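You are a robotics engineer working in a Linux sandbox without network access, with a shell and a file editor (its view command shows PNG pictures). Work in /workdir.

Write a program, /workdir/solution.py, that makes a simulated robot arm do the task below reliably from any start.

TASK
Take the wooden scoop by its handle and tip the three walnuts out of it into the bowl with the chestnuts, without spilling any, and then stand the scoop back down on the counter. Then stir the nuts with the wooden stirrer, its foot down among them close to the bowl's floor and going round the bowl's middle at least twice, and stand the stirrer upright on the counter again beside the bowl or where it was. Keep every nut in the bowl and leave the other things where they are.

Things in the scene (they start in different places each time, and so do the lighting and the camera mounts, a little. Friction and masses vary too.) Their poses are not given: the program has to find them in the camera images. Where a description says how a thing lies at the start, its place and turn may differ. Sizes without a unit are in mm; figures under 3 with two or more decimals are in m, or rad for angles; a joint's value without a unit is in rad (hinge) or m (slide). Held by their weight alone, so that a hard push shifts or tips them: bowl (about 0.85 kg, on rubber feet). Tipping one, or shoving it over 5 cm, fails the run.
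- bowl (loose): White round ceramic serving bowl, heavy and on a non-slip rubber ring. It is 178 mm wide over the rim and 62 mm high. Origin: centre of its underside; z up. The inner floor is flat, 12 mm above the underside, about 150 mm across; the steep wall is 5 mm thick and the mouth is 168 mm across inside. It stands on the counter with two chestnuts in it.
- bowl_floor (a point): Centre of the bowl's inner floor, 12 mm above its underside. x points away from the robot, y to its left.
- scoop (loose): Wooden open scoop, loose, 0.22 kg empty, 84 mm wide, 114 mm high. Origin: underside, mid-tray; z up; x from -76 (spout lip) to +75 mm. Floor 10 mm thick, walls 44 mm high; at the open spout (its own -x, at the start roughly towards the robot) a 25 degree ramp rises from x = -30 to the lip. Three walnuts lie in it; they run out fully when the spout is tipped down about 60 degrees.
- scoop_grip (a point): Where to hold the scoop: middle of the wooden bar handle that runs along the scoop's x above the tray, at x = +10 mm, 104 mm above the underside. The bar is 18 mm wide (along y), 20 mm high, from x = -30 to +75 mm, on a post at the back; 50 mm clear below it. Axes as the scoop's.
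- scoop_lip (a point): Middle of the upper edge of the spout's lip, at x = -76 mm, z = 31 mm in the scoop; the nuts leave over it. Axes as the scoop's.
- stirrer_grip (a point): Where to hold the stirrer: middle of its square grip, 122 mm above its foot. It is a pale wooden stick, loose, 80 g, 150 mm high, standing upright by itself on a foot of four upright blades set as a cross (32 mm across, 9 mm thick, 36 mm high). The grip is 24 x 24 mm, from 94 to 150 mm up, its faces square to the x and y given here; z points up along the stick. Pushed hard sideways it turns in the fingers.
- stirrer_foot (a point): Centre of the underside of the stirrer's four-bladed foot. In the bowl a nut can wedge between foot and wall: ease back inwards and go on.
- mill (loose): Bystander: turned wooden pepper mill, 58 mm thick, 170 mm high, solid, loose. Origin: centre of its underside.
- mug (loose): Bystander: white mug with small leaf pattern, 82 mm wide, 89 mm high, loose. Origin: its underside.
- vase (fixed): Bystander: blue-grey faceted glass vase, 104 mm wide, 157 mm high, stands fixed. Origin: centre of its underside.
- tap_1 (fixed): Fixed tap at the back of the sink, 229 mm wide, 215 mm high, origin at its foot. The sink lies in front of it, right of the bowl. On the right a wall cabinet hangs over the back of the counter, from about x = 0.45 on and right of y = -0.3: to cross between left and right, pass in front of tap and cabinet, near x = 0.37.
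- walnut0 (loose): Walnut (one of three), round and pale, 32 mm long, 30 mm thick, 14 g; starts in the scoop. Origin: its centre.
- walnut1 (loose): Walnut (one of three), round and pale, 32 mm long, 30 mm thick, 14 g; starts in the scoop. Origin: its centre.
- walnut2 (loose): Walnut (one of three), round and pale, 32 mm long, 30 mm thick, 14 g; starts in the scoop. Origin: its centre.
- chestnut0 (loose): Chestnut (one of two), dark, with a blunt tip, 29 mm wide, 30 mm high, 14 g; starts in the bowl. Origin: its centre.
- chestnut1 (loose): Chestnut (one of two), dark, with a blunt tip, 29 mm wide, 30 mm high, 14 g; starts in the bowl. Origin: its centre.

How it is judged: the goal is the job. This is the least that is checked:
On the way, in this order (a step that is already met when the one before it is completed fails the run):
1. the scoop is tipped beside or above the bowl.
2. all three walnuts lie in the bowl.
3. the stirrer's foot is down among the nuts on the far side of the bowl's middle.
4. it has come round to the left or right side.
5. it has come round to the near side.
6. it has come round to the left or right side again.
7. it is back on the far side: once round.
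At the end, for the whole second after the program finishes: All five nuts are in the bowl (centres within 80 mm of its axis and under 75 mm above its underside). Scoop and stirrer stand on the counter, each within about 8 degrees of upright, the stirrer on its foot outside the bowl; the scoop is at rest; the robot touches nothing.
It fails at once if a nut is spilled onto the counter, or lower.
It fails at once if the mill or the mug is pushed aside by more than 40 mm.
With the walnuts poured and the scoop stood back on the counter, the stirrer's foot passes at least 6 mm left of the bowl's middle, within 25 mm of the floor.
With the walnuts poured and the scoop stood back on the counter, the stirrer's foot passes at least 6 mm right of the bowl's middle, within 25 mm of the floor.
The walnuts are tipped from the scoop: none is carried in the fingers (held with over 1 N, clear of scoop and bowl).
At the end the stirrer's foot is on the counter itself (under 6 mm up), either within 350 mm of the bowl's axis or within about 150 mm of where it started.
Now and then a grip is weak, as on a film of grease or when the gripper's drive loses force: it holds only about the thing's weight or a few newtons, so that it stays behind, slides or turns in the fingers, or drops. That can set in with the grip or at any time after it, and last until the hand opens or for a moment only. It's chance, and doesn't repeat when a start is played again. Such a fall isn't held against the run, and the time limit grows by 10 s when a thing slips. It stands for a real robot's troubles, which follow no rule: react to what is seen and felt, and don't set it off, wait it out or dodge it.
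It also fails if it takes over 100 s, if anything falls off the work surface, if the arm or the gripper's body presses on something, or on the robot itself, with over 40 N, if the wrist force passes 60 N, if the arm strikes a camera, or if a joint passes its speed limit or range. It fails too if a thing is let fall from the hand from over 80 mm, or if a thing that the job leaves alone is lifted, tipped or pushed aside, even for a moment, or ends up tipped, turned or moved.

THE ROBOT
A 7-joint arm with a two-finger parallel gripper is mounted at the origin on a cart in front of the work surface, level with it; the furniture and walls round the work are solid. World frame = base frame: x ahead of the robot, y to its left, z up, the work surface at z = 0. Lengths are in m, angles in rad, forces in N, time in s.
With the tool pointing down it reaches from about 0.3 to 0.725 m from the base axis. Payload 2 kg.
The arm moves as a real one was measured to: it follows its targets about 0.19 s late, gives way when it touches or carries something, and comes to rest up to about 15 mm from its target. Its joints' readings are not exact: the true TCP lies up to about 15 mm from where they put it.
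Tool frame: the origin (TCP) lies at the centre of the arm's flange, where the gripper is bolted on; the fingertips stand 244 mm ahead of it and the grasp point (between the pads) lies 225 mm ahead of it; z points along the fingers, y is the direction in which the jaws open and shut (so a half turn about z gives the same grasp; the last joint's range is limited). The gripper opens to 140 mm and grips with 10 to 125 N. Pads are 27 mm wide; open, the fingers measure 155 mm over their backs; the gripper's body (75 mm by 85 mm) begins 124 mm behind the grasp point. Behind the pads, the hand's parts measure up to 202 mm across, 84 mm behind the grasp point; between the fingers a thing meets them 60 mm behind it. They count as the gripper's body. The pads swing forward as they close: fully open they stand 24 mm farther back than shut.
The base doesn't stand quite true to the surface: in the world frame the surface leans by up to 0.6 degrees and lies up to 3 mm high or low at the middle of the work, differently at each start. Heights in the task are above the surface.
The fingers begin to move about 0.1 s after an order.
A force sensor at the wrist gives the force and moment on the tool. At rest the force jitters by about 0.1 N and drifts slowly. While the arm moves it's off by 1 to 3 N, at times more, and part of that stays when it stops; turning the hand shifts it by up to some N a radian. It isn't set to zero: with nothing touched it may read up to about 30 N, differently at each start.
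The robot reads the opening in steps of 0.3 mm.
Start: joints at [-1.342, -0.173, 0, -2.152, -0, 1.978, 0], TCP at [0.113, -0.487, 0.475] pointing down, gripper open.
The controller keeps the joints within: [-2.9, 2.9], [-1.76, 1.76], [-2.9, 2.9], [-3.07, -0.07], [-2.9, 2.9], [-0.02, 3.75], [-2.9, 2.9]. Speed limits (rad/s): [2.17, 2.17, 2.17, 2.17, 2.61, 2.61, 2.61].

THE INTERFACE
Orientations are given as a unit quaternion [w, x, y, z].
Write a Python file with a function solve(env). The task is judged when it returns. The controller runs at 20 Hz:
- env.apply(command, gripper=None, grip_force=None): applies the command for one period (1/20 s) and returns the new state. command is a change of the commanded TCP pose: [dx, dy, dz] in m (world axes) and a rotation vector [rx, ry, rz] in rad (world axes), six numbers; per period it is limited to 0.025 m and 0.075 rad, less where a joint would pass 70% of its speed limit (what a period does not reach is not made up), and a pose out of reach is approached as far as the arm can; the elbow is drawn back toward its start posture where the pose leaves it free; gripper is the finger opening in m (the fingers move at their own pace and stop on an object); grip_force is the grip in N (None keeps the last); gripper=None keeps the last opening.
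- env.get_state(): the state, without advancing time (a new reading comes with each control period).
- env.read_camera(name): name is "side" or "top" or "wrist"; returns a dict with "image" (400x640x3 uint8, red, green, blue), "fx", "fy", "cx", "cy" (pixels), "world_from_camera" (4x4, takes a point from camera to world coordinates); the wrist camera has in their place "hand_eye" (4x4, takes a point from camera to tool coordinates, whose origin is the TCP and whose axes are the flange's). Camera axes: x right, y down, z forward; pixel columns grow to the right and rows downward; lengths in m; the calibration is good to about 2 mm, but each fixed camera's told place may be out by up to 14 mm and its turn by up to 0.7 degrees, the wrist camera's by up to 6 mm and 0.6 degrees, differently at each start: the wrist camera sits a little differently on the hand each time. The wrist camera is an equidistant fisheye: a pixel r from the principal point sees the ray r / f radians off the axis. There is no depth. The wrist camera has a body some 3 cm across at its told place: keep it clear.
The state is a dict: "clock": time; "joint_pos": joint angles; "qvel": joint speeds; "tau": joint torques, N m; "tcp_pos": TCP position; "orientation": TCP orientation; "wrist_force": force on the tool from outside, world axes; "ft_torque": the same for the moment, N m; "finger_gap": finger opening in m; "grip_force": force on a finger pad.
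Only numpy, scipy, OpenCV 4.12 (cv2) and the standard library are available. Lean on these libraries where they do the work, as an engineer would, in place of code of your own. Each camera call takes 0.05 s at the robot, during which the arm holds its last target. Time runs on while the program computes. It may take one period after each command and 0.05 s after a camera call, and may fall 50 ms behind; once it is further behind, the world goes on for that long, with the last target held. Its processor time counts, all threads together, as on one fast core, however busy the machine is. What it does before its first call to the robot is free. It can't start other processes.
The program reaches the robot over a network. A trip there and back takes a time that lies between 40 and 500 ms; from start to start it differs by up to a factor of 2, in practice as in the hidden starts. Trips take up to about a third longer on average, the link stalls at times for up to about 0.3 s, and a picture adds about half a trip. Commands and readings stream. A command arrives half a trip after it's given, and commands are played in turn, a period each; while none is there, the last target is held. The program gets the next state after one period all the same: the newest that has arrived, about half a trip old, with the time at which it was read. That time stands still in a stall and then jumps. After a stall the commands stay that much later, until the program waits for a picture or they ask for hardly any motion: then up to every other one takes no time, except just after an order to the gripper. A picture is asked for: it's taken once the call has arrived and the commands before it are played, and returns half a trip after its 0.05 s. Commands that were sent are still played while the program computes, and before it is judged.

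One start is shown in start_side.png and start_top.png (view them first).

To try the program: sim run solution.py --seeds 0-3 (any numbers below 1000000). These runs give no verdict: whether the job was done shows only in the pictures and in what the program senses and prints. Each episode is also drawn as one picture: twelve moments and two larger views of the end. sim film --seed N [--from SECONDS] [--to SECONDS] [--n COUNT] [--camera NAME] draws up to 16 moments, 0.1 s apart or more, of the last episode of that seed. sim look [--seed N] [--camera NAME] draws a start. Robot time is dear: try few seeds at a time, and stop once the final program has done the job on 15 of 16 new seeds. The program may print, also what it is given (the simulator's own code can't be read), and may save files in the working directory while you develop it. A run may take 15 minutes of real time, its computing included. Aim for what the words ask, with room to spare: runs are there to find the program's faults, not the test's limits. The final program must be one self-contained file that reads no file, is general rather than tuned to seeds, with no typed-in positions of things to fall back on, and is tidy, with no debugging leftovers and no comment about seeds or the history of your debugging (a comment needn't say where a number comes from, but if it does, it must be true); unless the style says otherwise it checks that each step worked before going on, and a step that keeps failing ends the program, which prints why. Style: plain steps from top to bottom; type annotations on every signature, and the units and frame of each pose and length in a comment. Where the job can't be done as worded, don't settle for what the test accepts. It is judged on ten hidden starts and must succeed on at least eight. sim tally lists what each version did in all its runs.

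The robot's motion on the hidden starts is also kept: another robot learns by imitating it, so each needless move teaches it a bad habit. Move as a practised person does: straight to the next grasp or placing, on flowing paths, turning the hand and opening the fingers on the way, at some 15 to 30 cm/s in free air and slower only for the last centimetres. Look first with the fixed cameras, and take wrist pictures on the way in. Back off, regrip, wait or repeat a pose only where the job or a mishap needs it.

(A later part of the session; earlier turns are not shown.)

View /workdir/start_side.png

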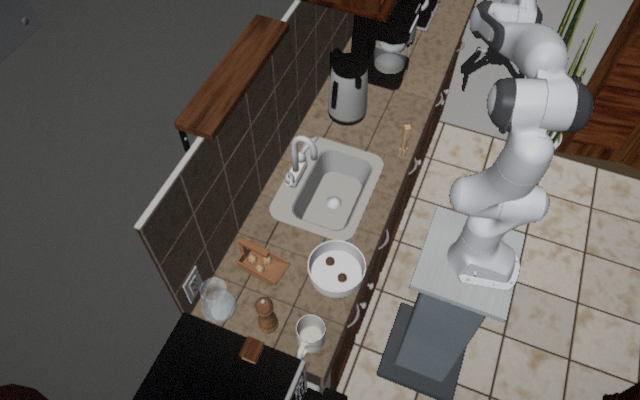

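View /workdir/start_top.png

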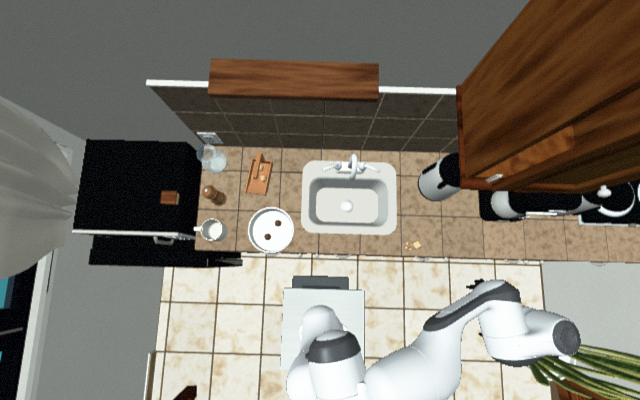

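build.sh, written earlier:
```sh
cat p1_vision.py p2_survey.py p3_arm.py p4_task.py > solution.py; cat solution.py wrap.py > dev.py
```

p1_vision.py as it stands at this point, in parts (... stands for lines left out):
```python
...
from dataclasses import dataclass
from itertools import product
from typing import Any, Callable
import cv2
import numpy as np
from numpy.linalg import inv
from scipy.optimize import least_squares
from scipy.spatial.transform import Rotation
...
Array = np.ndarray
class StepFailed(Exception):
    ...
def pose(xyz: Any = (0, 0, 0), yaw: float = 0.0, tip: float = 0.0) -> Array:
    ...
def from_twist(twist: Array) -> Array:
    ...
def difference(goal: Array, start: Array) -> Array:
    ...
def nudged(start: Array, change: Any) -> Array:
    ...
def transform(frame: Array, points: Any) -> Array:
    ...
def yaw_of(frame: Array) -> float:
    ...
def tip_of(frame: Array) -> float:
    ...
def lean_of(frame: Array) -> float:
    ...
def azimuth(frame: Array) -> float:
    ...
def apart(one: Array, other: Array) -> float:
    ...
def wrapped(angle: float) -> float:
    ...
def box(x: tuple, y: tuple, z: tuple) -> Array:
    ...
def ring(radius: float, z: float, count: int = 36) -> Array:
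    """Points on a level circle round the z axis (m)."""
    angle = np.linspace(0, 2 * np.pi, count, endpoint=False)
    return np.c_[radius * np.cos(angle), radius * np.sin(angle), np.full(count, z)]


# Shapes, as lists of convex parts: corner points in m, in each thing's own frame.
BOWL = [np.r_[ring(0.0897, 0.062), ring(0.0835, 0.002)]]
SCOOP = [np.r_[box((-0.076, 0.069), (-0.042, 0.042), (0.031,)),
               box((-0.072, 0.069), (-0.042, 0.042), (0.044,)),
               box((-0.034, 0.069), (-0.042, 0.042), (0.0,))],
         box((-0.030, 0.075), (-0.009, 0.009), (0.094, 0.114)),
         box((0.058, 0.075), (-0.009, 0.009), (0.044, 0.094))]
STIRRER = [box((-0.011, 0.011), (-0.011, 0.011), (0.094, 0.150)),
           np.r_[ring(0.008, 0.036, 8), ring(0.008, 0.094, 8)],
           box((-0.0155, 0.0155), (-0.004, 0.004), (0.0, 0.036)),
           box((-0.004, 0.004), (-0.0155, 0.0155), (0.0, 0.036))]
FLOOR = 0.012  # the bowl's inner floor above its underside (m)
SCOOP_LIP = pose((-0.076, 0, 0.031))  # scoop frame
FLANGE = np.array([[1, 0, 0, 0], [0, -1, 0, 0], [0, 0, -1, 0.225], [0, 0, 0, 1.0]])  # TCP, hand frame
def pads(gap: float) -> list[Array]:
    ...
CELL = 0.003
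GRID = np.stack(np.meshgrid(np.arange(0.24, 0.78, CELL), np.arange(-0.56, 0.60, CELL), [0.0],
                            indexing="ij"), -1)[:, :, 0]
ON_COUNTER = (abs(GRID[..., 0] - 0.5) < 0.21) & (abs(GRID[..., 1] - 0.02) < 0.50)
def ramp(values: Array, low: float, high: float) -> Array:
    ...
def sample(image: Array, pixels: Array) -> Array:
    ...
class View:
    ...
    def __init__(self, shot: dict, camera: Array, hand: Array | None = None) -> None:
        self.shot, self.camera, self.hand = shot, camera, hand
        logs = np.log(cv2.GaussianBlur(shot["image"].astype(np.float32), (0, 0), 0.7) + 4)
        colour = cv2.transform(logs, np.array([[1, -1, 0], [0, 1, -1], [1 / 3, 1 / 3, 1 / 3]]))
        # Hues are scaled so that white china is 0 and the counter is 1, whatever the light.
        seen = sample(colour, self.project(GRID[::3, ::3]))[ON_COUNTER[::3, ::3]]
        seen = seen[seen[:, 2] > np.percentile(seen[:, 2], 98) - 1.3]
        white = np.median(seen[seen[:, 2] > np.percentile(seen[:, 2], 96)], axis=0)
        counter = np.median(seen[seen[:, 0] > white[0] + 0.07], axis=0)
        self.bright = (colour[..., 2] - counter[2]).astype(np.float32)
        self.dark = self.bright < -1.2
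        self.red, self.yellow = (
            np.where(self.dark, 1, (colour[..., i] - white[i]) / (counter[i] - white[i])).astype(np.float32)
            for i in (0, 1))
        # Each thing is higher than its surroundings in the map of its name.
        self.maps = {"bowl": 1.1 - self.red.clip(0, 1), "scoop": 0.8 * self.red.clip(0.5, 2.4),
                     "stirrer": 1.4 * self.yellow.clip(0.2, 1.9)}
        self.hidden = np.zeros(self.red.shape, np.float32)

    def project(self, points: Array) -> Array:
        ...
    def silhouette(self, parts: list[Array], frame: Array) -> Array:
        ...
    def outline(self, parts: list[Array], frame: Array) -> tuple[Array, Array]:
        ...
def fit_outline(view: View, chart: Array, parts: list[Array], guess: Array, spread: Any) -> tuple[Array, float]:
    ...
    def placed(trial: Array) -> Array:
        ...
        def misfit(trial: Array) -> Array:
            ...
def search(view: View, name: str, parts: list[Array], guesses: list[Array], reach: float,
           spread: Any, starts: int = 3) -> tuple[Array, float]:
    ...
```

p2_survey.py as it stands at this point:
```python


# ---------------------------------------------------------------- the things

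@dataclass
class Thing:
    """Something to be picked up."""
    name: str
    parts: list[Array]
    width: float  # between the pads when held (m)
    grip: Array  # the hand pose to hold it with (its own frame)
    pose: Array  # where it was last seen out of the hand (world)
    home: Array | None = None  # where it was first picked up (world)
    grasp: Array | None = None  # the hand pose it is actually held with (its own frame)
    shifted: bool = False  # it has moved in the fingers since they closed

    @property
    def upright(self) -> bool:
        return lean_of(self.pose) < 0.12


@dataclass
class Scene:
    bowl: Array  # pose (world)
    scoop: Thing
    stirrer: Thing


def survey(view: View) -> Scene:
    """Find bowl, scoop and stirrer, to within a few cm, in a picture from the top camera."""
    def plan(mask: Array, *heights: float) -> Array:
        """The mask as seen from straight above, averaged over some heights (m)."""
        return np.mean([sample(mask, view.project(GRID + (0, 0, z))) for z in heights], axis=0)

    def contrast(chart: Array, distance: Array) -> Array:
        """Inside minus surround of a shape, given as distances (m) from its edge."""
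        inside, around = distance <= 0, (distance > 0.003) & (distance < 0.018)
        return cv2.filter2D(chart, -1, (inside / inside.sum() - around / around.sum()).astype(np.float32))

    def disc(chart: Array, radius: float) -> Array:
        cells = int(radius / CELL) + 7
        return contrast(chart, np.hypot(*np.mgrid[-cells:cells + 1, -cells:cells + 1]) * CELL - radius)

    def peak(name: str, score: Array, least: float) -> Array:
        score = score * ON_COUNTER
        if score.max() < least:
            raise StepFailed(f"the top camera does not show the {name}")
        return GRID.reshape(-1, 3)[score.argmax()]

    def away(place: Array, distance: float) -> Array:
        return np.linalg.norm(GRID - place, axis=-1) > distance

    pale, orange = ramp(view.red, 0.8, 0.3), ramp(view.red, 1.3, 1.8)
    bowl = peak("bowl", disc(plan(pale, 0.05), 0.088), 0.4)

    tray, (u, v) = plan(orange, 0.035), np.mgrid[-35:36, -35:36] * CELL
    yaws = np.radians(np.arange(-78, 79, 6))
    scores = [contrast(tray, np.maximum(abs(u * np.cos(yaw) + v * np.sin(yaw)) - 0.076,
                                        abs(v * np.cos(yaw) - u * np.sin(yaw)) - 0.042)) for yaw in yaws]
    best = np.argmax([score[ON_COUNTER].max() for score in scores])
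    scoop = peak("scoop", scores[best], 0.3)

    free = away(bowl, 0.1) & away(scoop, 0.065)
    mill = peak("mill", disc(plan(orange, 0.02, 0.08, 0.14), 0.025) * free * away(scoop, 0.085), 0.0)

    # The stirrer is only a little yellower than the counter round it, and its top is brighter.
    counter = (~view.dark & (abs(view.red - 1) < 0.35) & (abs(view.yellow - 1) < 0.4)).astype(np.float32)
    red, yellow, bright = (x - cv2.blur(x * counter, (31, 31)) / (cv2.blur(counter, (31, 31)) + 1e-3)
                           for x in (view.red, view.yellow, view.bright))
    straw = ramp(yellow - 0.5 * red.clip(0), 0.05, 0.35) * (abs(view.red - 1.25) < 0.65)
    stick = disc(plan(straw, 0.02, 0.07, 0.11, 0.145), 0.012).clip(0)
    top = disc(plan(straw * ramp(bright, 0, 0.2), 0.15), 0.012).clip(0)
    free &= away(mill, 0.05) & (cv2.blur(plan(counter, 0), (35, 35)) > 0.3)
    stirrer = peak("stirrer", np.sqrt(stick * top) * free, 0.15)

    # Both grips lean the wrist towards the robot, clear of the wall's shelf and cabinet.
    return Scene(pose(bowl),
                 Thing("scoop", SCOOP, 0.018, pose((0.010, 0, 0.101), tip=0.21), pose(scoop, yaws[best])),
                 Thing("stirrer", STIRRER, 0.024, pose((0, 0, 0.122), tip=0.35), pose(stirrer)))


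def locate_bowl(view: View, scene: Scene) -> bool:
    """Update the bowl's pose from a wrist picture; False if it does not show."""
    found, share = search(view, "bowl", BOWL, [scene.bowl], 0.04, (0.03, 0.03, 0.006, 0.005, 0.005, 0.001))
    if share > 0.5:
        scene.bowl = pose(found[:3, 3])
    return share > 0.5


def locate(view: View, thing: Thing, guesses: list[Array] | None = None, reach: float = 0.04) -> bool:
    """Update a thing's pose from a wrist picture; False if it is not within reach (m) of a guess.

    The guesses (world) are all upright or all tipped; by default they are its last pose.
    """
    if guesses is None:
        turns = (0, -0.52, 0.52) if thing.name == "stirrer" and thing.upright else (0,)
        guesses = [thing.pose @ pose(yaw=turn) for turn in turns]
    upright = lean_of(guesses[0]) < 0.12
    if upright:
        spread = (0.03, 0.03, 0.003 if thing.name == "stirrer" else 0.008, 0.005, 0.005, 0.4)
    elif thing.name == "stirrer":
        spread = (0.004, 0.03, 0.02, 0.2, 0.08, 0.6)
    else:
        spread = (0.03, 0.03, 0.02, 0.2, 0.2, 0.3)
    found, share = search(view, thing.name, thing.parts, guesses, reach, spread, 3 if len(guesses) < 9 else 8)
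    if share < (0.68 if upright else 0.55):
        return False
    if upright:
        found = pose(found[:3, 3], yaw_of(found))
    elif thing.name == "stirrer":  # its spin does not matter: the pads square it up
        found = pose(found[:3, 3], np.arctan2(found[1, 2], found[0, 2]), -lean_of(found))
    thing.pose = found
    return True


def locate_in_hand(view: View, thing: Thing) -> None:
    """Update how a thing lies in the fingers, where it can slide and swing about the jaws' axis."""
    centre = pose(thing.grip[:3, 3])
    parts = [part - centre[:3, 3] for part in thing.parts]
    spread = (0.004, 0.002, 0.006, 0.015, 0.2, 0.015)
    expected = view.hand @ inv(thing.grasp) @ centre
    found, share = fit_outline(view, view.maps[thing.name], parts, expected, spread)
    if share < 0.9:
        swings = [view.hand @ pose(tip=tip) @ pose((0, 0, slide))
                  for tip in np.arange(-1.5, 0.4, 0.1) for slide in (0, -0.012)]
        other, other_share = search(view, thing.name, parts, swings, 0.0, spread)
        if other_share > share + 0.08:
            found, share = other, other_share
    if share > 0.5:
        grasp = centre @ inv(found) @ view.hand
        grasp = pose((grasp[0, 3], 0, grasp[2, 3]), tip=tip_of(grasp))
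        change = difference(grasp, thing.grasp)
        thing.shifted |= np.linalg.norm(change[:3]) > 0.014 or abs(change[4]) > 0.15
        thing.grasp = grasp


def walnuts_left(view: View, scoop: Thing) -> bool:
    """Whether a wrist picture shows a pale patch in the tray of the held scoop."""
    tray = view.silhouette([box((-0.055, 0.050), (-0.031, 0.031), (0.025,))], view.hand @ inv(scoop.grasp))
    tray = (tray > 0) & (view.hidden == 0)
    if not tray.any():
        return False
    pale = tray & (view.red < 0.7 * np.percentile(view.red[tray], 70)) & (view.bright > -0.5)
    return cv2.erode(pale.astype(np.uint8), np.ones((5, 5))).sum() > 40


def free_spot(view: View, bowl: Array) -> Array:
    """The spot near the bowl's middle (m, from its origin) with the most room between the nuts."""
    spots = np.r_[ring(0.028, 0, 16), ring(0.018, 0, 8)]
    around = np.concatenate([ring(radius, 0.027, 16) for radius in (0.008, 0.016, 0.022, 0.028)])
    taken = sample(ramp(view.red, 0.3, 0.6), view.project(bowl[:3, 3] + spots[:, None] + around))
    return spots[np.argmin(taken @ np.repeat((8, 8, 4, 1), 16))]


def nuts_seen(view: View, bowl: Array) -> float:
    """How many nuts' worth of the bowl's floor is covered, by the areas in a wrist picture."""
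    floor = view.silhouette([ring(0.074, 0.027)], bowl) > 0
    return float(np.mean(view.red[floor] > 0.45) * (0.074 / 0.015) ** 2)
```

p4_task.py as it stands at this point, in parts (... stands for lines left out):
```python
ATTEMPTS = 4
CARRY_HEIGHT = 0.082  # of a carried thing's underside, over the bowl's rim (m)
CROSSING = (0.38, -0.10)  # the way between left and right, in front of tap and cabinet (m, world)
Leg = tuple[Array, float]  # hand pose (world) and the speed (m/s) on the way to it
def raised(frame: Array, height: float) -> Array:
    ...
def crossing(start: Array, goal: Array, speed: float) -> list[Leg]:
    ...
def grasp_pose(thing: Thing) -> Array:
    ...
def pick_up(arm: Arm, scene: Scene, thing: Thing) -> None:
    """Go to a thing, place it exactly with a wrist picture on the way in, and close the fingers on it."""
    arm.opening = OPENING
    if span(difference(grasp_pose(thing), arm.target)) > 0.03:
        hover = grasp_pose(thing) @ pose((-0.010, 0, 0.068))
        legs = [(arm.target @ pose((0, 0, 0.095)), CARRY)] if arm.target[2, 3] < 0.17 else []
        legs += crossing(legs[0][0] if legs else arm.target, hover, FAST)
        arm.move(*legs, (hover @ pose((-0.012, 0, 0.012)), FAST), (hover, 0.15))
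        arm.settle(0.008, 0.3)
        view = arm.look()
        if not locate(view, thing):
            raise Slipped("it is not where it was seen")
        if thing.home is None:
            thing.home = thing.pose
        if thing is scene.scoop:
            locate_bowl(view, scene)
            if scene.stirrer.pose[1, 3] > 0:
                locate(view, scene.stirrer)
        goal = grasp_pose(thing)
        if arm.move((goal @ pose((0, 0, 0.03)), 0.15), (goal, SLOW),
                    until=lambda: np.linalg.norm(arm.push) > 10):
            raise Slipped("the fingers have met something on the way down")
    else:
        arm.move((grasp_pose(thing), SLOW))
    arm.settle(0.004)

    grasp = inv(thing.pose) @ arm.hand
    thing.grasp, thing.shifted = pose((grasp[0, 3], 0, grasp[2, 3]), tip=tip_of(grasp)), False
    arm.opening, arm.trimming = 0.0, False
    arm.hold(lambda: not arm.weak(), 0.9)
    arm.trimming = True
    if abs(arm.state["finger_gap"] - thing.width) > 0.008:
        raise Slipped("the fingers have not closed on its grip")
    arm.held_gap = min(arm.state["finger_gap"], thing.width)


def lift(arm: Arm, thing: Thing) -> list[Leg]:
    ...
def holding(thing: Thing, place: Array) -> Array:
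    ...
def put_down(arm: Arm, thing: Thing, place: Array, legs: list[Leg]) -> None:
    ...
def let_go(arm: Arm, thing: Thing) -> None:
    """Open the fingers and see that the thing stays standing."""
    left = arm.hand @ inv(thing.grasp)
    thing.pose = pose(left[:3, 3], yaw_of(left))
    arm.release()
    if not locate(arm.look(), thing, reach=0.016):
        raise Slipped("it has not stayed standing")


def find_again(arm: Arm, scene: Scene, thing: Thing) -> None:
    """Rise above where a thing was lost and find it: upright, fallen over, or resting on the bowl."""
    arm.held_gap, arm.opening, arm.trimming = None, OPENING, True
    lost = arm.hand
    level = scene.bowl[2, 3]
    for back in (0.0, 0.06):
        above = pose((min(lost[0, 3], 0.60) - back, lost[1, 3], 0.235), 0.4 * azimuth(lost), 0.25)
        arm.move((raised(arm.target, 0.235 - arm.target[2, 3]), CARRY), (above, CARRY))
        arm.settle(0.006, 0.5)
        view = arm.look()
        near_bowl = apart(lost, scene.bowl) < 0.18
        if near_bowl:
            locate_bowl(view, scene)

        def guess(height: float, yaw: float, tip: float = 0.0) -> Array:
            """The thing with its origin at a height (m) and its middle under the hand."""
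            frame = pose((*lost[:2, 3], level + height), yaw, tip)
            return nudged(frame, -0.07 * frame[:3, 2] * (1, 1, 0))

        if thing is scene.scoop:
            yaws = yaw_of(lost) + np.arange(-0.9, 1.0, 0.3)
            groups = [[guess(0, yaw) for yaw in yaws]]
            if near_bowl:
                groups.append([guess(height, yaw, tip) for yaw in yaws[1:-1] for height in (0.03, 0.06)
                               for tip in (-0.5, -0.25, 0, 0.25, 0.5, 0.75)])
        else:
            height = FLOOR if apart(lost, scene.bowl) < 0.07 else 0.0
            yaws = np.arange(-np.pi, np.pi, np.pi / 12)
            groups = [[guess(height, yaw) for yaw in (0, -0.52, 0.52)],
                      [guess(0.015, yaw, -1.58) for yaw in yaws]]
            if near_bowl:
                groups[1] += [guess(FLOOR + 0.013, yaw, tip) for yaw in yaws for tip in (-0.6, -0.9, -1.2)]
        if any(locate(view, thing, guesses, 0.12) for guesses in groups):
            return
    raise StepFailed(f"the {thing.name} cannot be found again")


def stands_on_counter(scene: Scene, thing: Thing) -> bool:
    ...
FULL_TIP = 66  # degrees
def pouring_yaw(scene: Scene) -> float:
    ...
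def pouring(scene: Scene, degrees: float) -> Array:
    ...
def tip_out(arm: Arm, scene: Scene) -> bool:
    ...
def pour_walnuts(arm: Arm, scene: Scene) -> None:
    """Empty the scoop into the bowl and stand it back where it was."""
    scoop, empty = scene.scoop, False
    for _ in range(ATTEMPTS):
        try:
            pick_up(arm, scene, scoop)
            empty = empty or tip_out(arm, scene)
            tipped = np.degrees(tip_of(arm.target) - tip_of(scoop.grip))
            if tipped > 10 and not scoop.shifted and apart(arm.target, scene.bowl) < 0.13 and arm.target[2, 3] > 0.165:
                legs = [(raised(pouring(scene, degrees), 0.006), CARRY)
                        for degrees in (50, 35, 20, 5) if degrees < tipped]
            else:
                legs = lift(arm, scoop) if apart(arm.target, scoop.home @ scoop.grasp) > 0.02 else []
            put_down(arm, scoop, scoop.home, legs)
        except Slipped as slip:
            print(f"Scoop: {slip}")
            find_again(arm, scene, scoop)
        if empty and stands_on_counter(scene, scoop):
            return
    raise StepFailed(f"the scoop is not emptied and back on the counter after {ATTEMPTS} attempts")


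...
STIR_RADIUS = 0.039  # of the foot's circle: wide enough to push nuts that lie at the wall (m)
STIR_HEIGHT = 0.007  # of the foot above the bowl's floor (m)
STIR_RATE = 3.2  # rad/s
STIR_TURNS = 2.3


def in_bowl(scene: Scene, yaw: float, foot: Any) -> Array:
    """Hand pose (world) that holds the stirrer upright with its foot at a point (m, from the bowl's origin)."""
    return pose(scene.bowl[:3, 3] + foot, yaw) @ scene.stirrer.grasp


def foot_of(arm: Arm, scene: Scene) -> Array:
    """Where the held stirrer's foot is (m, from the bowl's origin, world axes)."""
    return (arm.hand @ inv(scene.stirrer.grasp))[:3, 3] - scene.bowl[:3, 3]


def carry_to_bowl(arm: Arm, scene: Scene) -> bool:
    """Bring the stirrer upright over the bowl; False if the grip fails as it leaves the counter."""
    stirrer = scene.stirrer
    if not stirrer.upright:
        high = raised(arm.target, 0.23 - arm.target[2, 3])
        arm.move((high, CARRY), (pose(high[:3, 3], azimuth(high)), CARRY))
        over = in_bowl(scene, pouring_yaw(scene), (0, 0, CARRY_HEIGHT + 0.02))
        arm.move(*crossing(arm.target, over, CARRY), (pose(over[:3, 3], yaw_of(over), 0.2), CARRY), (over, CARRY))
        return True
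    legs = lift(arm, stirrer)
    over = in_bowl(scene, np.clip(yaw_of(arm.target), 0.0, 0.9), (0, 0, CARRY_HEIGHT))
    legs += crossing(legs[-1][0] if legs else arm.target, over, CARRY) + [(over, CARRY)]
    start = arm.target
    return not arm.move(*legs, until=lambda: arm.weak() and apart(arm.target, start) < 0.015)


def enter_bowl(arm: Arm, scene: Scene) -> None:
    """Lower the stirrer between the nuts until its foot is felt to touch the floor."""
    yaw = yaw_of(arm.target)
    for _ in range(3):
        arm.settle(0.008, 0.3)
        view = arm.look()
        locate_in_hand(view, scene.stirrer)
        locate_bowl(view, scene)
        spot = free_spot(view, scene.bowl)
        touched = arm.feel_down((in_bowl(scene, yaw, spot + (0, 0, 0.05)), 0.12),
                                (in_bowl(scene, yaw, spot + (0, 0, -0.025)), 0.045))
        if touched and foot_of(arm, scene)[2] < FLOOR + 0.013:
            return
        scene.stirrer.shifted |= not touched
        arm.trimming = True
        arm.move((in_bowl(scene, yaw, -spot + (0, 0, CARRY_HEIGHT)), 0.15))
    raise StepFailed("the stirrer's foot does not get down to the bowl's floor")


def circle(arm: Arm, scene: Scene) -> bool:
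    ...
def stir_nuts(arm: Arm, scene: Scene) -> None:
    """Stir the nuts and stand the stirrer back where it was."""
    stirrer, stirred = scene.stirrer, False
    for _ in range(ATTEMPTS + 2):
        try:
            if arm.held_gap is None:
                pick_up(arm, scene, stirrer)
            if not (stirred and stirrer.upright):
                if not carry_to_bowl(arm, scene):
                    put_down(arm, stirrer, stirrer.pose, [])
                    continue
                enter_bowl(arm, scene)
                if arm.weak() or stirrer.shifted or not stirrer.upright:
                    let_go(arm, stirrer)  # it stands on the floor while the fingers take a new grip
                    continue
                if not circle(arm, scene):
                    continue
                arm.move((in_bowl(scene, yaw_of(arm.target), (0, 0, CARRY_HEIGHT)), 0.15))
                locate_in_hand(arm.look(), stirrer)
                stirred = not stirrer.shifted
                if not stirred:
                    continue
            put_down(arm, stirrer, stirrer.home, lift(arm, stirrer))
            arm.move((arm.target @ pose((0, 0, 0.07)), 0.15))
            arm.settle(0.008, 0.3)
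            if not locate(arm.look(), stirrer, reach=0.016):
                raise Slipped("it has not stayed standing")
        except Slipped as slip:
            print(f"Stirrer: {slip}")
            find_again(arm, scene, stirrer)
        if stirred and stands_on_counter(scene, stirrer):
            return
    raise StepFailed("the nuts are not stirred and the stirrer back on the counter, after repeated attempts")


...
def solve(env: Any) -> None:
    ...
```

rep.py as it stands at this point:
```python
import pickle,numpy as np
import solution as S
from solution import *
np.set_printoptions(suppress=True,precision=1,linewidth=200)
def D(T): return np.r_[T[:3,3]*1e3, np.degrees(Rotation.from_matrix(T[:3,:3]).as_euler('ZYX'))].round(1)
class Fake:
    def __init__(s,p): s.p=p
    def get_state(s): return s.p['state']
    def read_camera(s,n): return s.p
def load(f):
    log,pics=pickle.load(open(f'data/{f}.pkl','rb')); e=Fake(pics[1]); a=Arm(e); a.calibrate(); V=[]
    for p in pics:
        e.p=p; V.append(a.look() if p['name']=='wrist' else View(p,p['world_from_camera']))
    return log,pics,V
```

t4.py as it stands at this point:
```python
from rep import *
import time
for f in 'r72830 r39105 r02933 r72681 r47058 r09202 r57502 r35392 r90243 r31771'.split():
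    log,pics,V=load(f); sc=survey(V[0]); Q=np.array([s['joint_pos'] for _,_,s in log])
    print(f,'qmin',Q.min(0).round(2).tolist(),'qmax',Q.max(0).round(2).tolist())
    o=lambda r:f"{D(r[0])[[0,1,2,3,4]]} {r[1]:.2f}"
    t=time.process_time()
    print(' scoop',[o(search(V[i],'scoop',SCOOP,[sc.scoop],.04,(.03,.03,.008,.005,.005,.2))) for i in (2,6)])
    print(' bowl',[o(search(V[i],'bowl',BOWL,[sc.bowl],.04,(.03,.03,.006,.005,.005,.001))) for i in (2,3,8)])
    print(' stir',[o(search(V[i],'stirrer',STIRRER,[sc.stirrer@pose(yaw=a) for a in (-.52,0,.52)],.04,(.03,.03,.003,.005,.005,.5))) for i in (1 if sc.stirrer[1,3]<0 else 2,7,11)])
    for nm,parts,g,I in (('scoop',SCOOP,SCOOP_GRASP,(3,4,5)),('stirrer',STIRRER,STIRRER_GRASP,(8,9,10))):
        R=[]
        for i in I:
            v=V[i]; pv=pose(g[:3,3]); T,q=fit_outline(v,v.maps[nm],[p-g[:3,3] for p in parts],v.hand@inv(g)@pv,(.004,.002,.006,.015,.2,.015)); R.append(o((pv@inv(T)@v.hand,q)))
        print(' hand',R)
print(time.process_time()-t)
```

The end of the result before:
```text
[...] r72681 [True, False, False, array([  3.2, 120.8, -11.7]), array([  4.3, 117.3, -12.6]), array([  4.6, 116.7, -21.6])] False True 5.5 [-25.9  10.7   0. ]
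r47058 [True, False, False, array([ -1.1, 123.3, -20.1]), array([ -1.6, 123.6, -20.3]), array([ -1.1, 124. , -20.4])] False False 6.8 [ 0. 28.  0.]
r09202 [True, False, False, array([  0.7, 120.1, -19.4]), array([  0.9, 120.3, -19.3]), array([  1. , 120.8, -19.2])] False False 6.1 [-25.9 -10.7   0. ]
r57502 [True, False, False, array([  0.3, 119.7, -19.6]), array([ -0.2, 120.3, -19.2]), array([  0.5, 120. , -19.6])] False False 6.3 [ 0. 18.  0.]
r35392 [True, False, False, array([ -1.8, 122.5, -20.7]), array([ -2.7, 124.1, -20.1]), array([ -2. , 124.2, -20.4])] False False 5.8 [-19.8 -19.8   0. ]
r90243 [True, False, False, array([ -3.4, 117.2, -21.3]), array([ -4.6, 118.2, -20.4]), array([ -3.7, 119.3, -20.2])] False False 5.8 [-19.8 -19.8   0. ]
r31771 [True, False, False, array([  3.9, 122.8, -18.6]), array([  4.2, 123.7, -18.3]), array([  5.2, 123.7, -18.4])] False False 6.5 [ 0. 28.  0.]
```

```bash
cd /workdir; cat > t5.py <<'E'
from rep import *
log,pics,V=load('r72681'); v=V[8]; g=pose((0,0,.122),tip=.35); c=pose(g[:3,3]); parts=[p-c[:3,3] for p in STIRRER]; ims=[]
for tip in (-.45,-.35,-.2,-.1):
    T,q=fit_outline(v,v.maps['stirrer'],parts,v.hand@pose(tip=tip),(0.004, 0.002, 0.006, 0.015, 0.2, 0.015)); print(D(c@inv(T)@v.hand),q)
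    im=cv2.resize(cv2.cvtColor((v.maps['stirrer']*90).astype('u1'),8),None,fx=4,fy=4,interpolation=cv2.INTER_CUBIC)
    for u in v.project(transform(T,v.outline(parts,T)[0])): cv2.circle(im,tuple(np.round((u+.5)*4-.5).astype(int)),2,(0,255,0),-1)
    ims.append(im[500:1250,1080:1480])
cv2.imwrite('v.png',np.hstack(ims))
E
python3 t5.py
```

View /workdir/v.png

```text
[  0.7  -0.2 125.5   0.2 -21.4  -0.5] 0.6833333333333333
[  0.7  -0.2 125.5   0.2 -21.3  -0.5] 0.6833333333333333
[  3.2  -0.4 120.8   0.1 -11.7  -0.1] 0.7647058823529411
[  3.8  -0.3 120.    0.1 -11.5  -0.1] 0.7692307692307693
```

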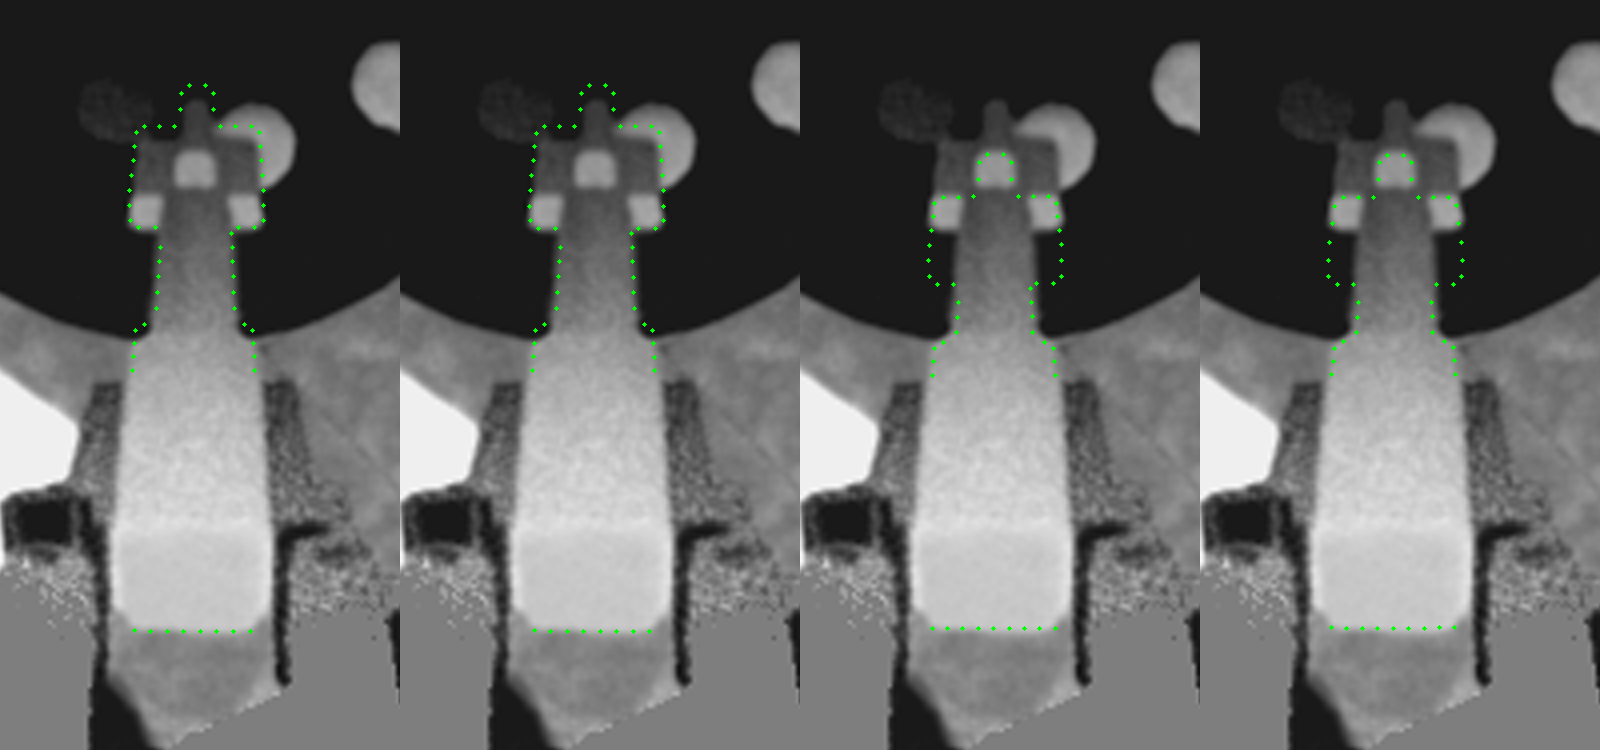

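```bash
cd /workdir; python3 - <<'E'
def sub(f,a,b):
    s=open(f).read(); assert a in s,a; open(f,'w').write(s.replace(a,b))
sub('p1_vision.py','1.4 * self.yellow.clip(0.2, 1.9)','1.4 * np.maximum(self.yellow.clip(0, 1.9), ramp(self.red, 0.15, 0.7))')
sub('p1_vision.py','ring(0.008, 0.094, 8)','ring(0.009, 0.094, 8)')
sub('p2_survey.py','if share < 0.9:','if share < 0.85:')
sub('p2_survey.py','share + 0.08','share + 0.1')
sub('p4_task.py','''def foot_of(''','''def over_bowl(scene: Scene, yaw: float) -> Array:
    """Hand pose (world) that holds the stirrer above the bowl, where its foot shows against the middle."""
    return in_bowl(scene, yaw, (-0.022 * np.cos(yaw), -0.022 * np.sin(yaw), CARRY_HEIGHT))


def foot_of(''')
sub('p4_task.py','in_bowl(scene, np.clip(yaw_of(arm.target), 0.0, 0.9), (0, 0, CARRY_HEIGHT))','over_bowl(scene, np.clip(yaw_of(arm.target), 0.0, 0.9))')
sub('p4_task.py','arm.move((in_bowl(scene, yaw_of(arm.target), (0, 0, CARRY_HEIGHT)), 0.15))','arm.move((over_bowl(scene, yaw_of(arm.target)), 0.15))')
sub('p4_task.py','''        spot = free_spot''','''        if scene.stirrer.upright and nuts_seen(view, scene.bowl) < 4:
            raise StepFailed("the walnuts do not show in the bowl")
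        spot = free_spot''')
sub('p2_survey.py',"How many nuts' worth of the bowl's floor is covered, by the areas in a wrist picture.","How many nuts' worth of the bowl's floor is covered in a wrist picture; the stirrer counts as one.")
s=open('rep.py').read()
s=s.replace("e.p=p; V.append","e.p=p; a.state=p.get('before',p['state']); V.append"); open('rep.py','w').write(s)
E
sh build.sh; python3 t4.py | tr -s ' ' | grep -v -e '^ scoop' -e '^ bowl' -e qmin | grep -v "hand \['\[ 1[0-9]"
```

```text
Traceback (most recent call last):
  File "/workdir/t4.py", line 8, in <module>
    print(' scoop',[o(search(V[i],'scoop',SCOOP,[sc.scoop],.04,(.03,.03,.008,.005,.005,.2))) for i in (2,6)])
                      ~~~~~~^^^^^^^^^^^^^^^^^^^^^^^^^^^^^^^^^^^^^^^^^^^^^^^^^^^^^^^^^^^^^^^
  File "/workdir/solution.py", line 251, in search
    points, normals = (x[::2] for x in view.outline(parts, guess))
                                       ~~~~~~~~~~~~^^^^^^^^^^^^^^
  File "/workdir/solution.py", line 190, in outline
    corners = self.project(transform(frame, part)).astype(np.float32)
                           ~~~~~~~~~^^^^^^^^^^^^^
  File "/workdir/solution.py", line 60, in transform
    return np.asarray(points) @ frame[:3, :3].T + frame[:3, 3]
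                                ~~~~~^^^^^^^^
TypeError: 'Thing' object is not subscriptable
```

```bash
cd /workdir; sed -i 's/\[sc.scoop\]/[sc.scoop.pose]/;s/sc.stirrer@/sc.stirrer.pose@/;s/sc.stirrer\[/sc.stirrer.pose[/;s/SCOOP_GRASP/sc.scoop.grip/;s/STIRRER_GRASP/sc.stirrer.grip/' t4.py; python3 t4.py | tr -s ' ' | grep -v -e qmin | grep -v "hand \['\[ 1[0-9]"
```

```text
 scoop ['[619.8 263.8 4.7 -17.7 -0.1] 0.94', '[621.5 268.4 2.5 -17.1 -0. ] 0.92']
 bowl ['[394. 257.6 -0.2 0. -0. ] 1.00', '[388.8 255.1 3.1 0. -0. ] 0.64', '[394.7 262.6 6.5 0. -0.2] 0.94']
 stir ['[537.6 476.9 0.9 -6.8 -0.4] 0.88', '[544.6 475.8 -0.7 -15.3 -0.1] 1.00', '[544.6 473. -2. -11. -0.3] 0.85']
 hand ['[ 3.1 -0.1 122.1 0.1 -20.8] 0.63', '[ 3. -0.2 123.2 0.1 -16.2] 0.70', '[ 2.7 -0.1 122.7 0.1 -16.5] 0.96']
 scoop ['[619.1 195.6 5.5 6. -0.1] 0.96', '[620.4 197.5 5.2 5.3 -0.1] 0.96']
 bowl ['[410.2 259.1 1.3 -0. -0.1] 1.00', '[408.9 260.4 1.2 -0. -0. ] 0.73', '[411.1 261.3 6.5 -0. -0.2] 0.95']
 stir ['[ 413.9 -354.1 -1.4 19.8 -0. ] 0.98', '[ 420.9 -350.6 -1.5 11.3 -0.1] 0.94', '[ 417.1 -351.5 -2.1 21.3 -0.1] 0.91']
 hand ['[ -0. -0.2 126.1 0.2 -19.1] 0.85', '[ -0.4 -0.3 126.6 0.1 -19.2] 0.91', '[ 1.5 -0.5 125.3 0.1 -19. ] 0.93']
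 scoop ['[611.5 244. 2.5 -8. -0.1] 0.97', '[617.6 251.4 0.4 -6.8 -0.1] 0.96']
 bowl ['[397.5 315.3 -1.5 0. -0. ] 1.00', '[393.4 315.8 -0.7 0. -0. ] 0.68', '[397.2 319.9 3.1 -0. -0.2] 0.96']
 stir ['[539.4 396. -0.7 -11.4 -0.5] 0.96', '[542.5 395.9 -1.6 -18.4 -0.1] 0.97', '[536.5 387.7 -3.9 -4.1 -0.2] 0.77']
 hand ['[ -1.2 -0.4 119.7 0.2 -18.9] 0.76', '[ -2.4 -0.4 120.6 0.3 -18.9] 0.76', '[ -1. -0.2 119.8 0.2 -19. ] 0.92']
 scoop ['[593.5 327.6 -1.8 5.2 -0. ] 0.97', '[594.7 333.5 -2.4 6.3 -0. ] 0.92']
 bowl ['[395.6 233.6 -1.7 0. -0. ] 1.00', '[392.5 229.8 -0.5 0. -0. ] 0.66', '[393.9 231.6 0.8 -0. -0. ] 0.96']
 stir ['[486.7 460.8 -0.3 -34.9 -0.4] 0.94', '[483.9 461.6 0.2 -24.2 -0.2] 0.88', '[489.1 457.2 -0.2 -25.5 -0.2] 0.84']
 hand ['[ 1.2 -0.3 124.6 0.1 -20. ] 0.72', '[ 1.4 -0.4 122.4 0.1 -21.4] 0.81', '[ 1.2 -0.1 121.4 0.2 -22.2] 0.90']
 scoop ['[601.4 192. 4.7 19.3 -0. ] 0.93', '[601.9 193.8 3.1 19. -0. ] 0.95']
 bowl ['[430.7 295.3 2. 0. -0.1] 0.91', '[431.1 299.5 1.9 0. -0. ] 0.75', '[431.1 297.5 6. 0. -0.1] 0.95']
 stir ['[ 367.9 -359.6 -0.3 -13.5 -0.1] 1.00', '[ 377.8 -356.1 -0.6 -9.1 -0. ] 0.97', '[ 380.2 -353.2 0.2 -6.3 0. ] 0.93']
 hand ['[ -0.2 -0.2 122.8 -0.1 -20.1] 0.91', '[ -0.3 0. 122.6 0.1 -20.2] 0.79', '[ 0. -0.2 122.7 -0. -20.1] 0.92']
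 scoop ['[591.4 316.4 -1.5 -21.2 -0.1] 0.97', '[592.1 322.3 -3.3 -21.1 -0.1] 0.96']
 bowl ['[409.2 217.5 -6.5 0. -0.2] 0.76', '[403.6 211.1 -4.1 -0. 0. ] 0.69', '[407. 217.6 0.3 0. -0.2] 0.94']
 stir ['[ 330.4 -374.9 -1.1 58.3 0.3] 1.00', '[ 340.8 -371.9 -3. 52.3 0.2] 0.94', '[ 342.4 -376.3 -2.2 -29.3 -0.1] 0.91']
 hand ['[ 0.7 0.1 120.1 0.1 -19.6] 0.80', '[ 0.3 -0.2 121.1 -0.1 -19.5] 0.89', '[ 0. -0.3 121.7 0. -19.6] 0.93']
 scoop ['[591.7 231.2 2.4 -24.8 -0.2] 0.95', '[592.4 238. 0.6 -23.6 -0.1] 0.96']
 bowl ['[383.9 310.8 -2.9 0. -0. ] 1.00', '[377.2 309.5 -2.1 0. -0. ] 0.58', '[383.8 311.5 3.4 -0. -0.2] 0.85']
 stir ['[ 335. -333.1 -1.3 -12.6 -0.2] 1.00', '[ 343.8 -329.9 -1.8 -13.8 -0.3] 0.89', '[ 346. -330.3 -2.6 -18.1 -0.2] 0.75']
 hand ['[ 0. 0.3 120. -0.2 -19.7] 0.80', '[ -0.5 0.2 120.7 -0.2 -19.5] 0.82', '[ 0.1 0.2 120.3 -0. -19.7] 0.95']
 scoop ['[590.5 317. 1.8 -29.1 -0. ] 0.95', '[587.1 324.6 1.6 -28.8 -0. ] 0.93']
 bowl ['[408.6 300.3 -1.5 -0. -0.1] 0.92', '[399.7 294.6 1.3 0. -0. ] 0.71', '[405. 302.3 4.8 -0. -0.1] 0.94']
 stir ['[ 335.1 -360. 0.1 -1.9 -0. ] 1.00', '[ 340.5 -358. 0.3 -6.9 -0. ] 0.93', '[ 344.4 -358. 0.1 -6.3 -0.1] 0.92']
 hand ['[ -1.3 0.2 122.2 -0.1 -21.3] 0.78', '[ -1.5 0.2 123.1 -0.1 -20.1] 0.86', '[ 0.6 0.1 121.8 -0.1 -19.8] 0.90']
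 scoop ['[610.1 275.4 3. 0.5 -0.1] 0.90', '[613.1 279.9 -0. 1.7 -0.1] 0.93']
 bowl ['[413.7 288.1 -3.8 -0. -0. ] 1.00', '[410.8 286.6 -2.6 0. -0. ] 0.74', '[414.1 289.6 1.9 -0. -0.2] 0.94']
 stir ['[ 419.2 -407.7 -0.6 34.9 0.1] 0.96', '[ 423.4 -404.3 0.6 33.8 0.1] 0.99', '[ 423. -408.5 -1.9 33.6 0.1] 0.99']
 hand ['[ -3.2 -0.1 116.9 0.1 -21.9] 0.66', '[ -3.8 -0.2 117.7 0. -20.4] 0.80', '[ -1.7 -0.3 117.5 0.2 -19.8] 0.93']
 scoop ['[605. 195.8 2.1 -9.2 -0.1] 0.88', '[611.4 201.3 0.4 -8.4 -0.1] 0.97']
 bowl ['[391.9 254. -4.1 -0. -0. ] 1.00', '[381.7 253.1 -2.7 0. -0. ] 0.64', '[392.8 256. 2.6 0. -0.2] 0.93']
 stir ['[ 341.8 -334.2 -1.8 49.2 0.1] 1.00', '[ 357.8 -327.5 -3.1 -36.8 -0.2] 0.92', '[ 360.7 -329.1 -3.4 -31.9 -0.2] 0.90']
 hand ['[ 4.2 0.6 122.7 0.2 -18.5] 0.66', '[ 3.8 -0.1 124.6 0. -18.5] 0.75', '[ 3.4 0.1 125.5 0. -18.9] 0.93']
0.45116464
```

```bash
cd /workdir; python3 - <<'E'
def sub(f,a,b):
    s=open(f).read(); assert a in s,a; open(f,'w').write(s.replace(a,b))
s=open('p4_task.py').read()
a=s.index("        view = arm.look()\n        if not locate(view, thing):"); b=s.index("    arm.settle(0.004)\n")
s=s[:a]+'''    view = arm.look()
    if not locate(view, thing):
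        raise Slipped("it is not where it was seen")
    if thing.home is None:
        thing.home = thing.pose
        if thing is scene.scoop:
            locate_bowl(view, scene)
            if scene.stirrer.pose[1, 3] > 0:
                locate(view, scene.stirrer)

    goal = grasp_pose(thing)
    legs = [(goal @ pose((0, 0, 0.03)), 0.15)] if arm.target[2, 3] > goal[2, 3] + 0.04 else []
    if arm.move(*legs, (goal, SLOW), until=lambda: np.linalg.norm(arm.push) > 10):
        raise Slipped("the fingers have met something on the way down")
'''+s[b:]
s=s.replace('''    """Open the fingers and see that the thing stays standing."""''','''    """Open the fingers on a thing that stands."""''')
s=s.replace('''    arm.release()
    if not locate(arm.look(), thing, reach=0.016):
        raise Slipped("it has not stayed standing")
''','''    arm.release()


def confirm_standing(arm: Arm, thing: Thing) -> None:
    """See that a thing still stands where it was let go."""
    if not locate(arm.look(), thing, reach=0.024):
        raise Slipped("it has not stayed standing")
''')
s=s.replace('''            put_down(arm, scoop, scoop.home, legs)
''','''            put_down(arm, scoop, scoop.home, legs)
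            if empty:
                confirm_standing(arm, scoop)
''')
s=s.replace('''            if not locate(arm.look(), stirrer, reach=0.016):
                raise Slipped("it has not stayed standing")
''','''            confirm_standing(arm, stirrer)
''')
open('p4_task.py','w').write(s)
sub('p2_survey.py','(0.68 if upright else 0.55)','(0.72 if upright and reach > 0.05 else 0.58)')
E
cat > run.sh <<'E'
sh build.sh; sim run dev.py --seeds $1 | grep -v -e printed -e drawn | sed 's/  peaks (.*limit)//' | awk '/^seed/{printf "\n"} {gsub(/^ +/,""); printf "%s | ", $0}'
E
sh run.sh 16-21
```

```text

seed 16: ran (44.46 s, 0.44 s of it while the program computed) | : {'wrist_N': 11.53, 'joint_speed': 0.52} | data/r80200.pkl | 0.6 stirrer True [341 -384 -0 y-8 t-0] 0.92 | 4.3 scoop True [605 175 5 y21 t0] 0.98 | 4.3 bowl [389 255 -0 y-0 t0] 0.92 nuts 1.7 | 6.1 picked [7 0 101 y0 t12] | 8.4 held [10 0 105 y0 t11]  | 11.4 held [12 0 103 y0 t9]  | 14.9 held [11 0 104 y0 t11]  | 17.5 scoop True [611 179 3 y21 t0] 0.93 | 21.1 stirrer True [347 -382 1 y-3 t-0] 0.93 | 22.8 picked [-1 0 123 y0 t20] | 27.3 held [0 0 122 y0 t20]  | 27.3 bowl [390 257 6 y-0 t0] 0.93 nuts 7.5 | 29.3 floor [ 6. 30.  9.] | 34.4 circle True | 35.8 held [1 0 123 y0 t21]  | 39.8 held [1 0 122 y0 t21]  | 43.1 stirrer True [357 -384 4 y4 t0] 0.86 | Done: walnuts poured, nuts stirred, scoop and stirrer standing. | dips [(27.3, 8, 23.7)] q4min -2.84 q7max 2.67 | 
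seed 17: ran (44.88 s, 0.54 s of it while the program computed) | : {'wrist_N': 8.33, 'joint_speed': 0.48} | data/r82854.pkl | 0.7 stirrer True [375 -357 -0 y-6 t-0] 1.0 | 4.9 scoop True [602 290 7 y8 t0] 0.91 | 4.9 bowl [412 255 1 y-0 t0] 1.0 nuts 2.2 | 7.2 picked [7 0 103 y0 t12] | 9.3 held [12 0 107 y0 t11]  | 12.2 held [14 0 106 y0 t11]  | 15.5 held [14 0 105 y0 t11]  | 17.5 scoop True [606 294 5 y8 t0] 0.92 | 21.5 stirrer True [383 -354 -2 y-6 t-0] 1.0 | 23.2 picked [-2 0 123 y0 t20] | 27.6 held [-1 0 124 y0 t20]  | 27.6 bowl [413 257 6 y-0 t0] 0.93 nuts 7.4 | 29.6 floor [ 5. 30. 10.] | 34.9 circle True | 36.3 held [-1 0 125 y0 t20]  | 40.3 held [0 0 124 y0 t19]  | 43.5 stirrer True [391 -358 -4 y-6 t-0] 0.98 | Done: walnuts poured, nuts stirred, scoop and stirrer standing. | dips [] q4min -2.82 q7max 2.64 | 
seed 18: ran (43.25 s, 0.7 s of it while the program computed) | : {'wrist_N': 8.44, 'joint_speed': 0.49} | data/r77872.pkl | 0.7 stirrer True [416 -417 -1 y-49 t-0] 1.0 | 4.7 scoop True [611 194 9 y-10 t-0] 0.96 | 4.7 bowl [388 247 0 y-0 t0] 1.0 nuts 1.8 | 6.4 picked [6 0 100 y0 t11] | 8.2 held [11 0 106 y0 t10]  | 11.0 held [13 0 105 y0 t8]  | 14.1 held [13 0 104 y0 t10]  | 16.1 scoop True [616 197 4 y-10 t-0] 0.95 | 19.9 stirrer True [428 -416 -3 y-48 t-0] 0.95 | 21.6 picked [-4 0 123 y0 t20] | 26.1 held [-1 0 125 y0 t20]  | 26.1 bowl [390 250 6 y-0 t0] 0.94 nuts 7.3 | 28.2 floor [-14.  22.   3.] | 33.3 circle True | 34.7 held [1 0 124 y0 t20]  | 38.8 held [2 0 123 y0 t19]  | 41.8 stirrer True [433 -421 -3 y-48 t-0] 0.97 | Done: walnuts poured, nuts stirred, scoop and stirrer standing. | dips [] q4min -2.85 q7max 2.67 | 
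seed 19: ran (44.02 s, 0.49 s of it while the program computed) | : {'wrist_N': 11.97, 'joint_speed': 0.49} | data/r59300.pkl | 0.7 stirrer True [316 -349 -1 y65 t0] 0.98 | 5.0 scoop True [591 261 4 y-22 t-0] 0.86 | 5.0 bowl [387 287 -1 y-0 t0] 1.0 nuts 1.2 | 6.7 picked [11 0 102 y0 t12] | 8.4 held [12 0 103 y0 t10]  | 11.3 held [13 0 102 y0 t10]  | 14.2 held [13 0 101 y0 t11]  | 16.7 scoop True [597 265 4 y-22 t-0] 0.93 | 20.5 stirrer True [326 -346 -3 y-24 t-0] 0.97 | 22.4 picked [-3 0 123 y0 t20] | 26.8 held [-2 0 125 y0 t20]  | 26.8 bowl [388 288 4 y-0 t0] 0.94 nuts 7.7 | 29.0 floor [ 6. 31.  9.] | 34.2 circle True | 35.6 held [-1 0 126 y0 t19]  | 39.5 held [-1 0 124 y0 t20]  | 42.6 stirrer True [332 -352 -4 y-25 t-0] 0.99 | Done: walnuts poured, nuts stirred, scoop and stirrer standing. | dips [] q4min -2.84 q7max 2.65 | 
seed 20: ran (40.29 s, 0.44 s of it while the program computed) | : {'wrist_N': 8.67, 'joint_speed': 0.5} | data/r55566.pkl | 4.4 scoop True [596 181 5 y28 t0] 0.97 | 4.4 bowl [384 256 -3 y-0 t0] 0.89 nuts 1.7 | 4.5 stirrer True [532 430 1 y-30 t-0] 0.87 | 6.4 picked [6 0 102 y0 t12] | 9.0 held [8 0 108 y0 t10]  | 11.9 held [11 0 107 y0 t8]  | 15.6 held [10 0 106 y0 t10]  | 17.7 scoop True [601 183 1 y29 t0] 0.93 | 20.1 stirrer True [533 434 0 y71 t0] 0.98 | 21.8 picked [-4 0 123 y0 t20] | 24.6 held [-2 0 127 y0 t21]  | 24.6 bowl [385 258 1 y-0 t0] 0.93 nuts 7.0 | 26.5 floor [  4. -30.  10.] | 31.8 circle True | 33.1 held [-3 0 127 y0 t21]  | 35.5 held [-1 0 125 y0 t21]  | 38.9 stirrer True [537 437 0 y68 t0] 0.86 | Done: walnuts poured, nuts stirred, scoop and stirrer standing. | dips [] q4min -2.90 q7max 2.67 | 
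seed 21: ran (40.9 s, 0.41 s of it while the program computed) | : {'wrist_N': 9.34, 'joint_speed': 0.48} | data/r90082.pkl | 4.9 scoop True [619 319 1 y-42 t-0] 0.93 | 4.9 bowl [436 244 -1 y-0 t0] 0.89 nuts 1.8 | 4.9 stirrer True [503 434 2 y6 t0] 0.82 | 6.7 picked [11 0 103 y0 t12] | 8.7 held [10 0 102 y0 t11]  | 11.7 held [12 0 101 y0 t9]  | 14.8 held [11 0 100 y0 t11]  | 16.4 scoop True [624 321 -1 y-42 t-0] 0.93 | 18.7 stirrer True [506 436 -0 y5 t0] 0.97 | 21.0 picked [-1 0 126 y0 t20] | 21.5 held [-0 0 126 y0 t20]  | 23.0 stirrer True [510 439 -3 y4 t0] 0.85 | 23.9 picked [-1 0 122 y0 t20] | 26.1 held [-1 0 123 y0 t21]  | 26.1 bowl [437 248 4 y-0 t0] 0.94 nuts 7.9 | 28.0 floor [-21. -10.   6.] | 33.2 circle True | 34.5 held [-1 0 122 y0 t20]  | 36.5 held [-0 0 123 y0 t20]  | 39.5 stirrer True [513 439 -4 y2 t0] 0.91 | Done: walnuts poured, nuts stirred, scoop and stirrer standing. | dips [(21.3, 31, 23.4)] q4min -2.76 q7max 2.62 | 6 run |
```

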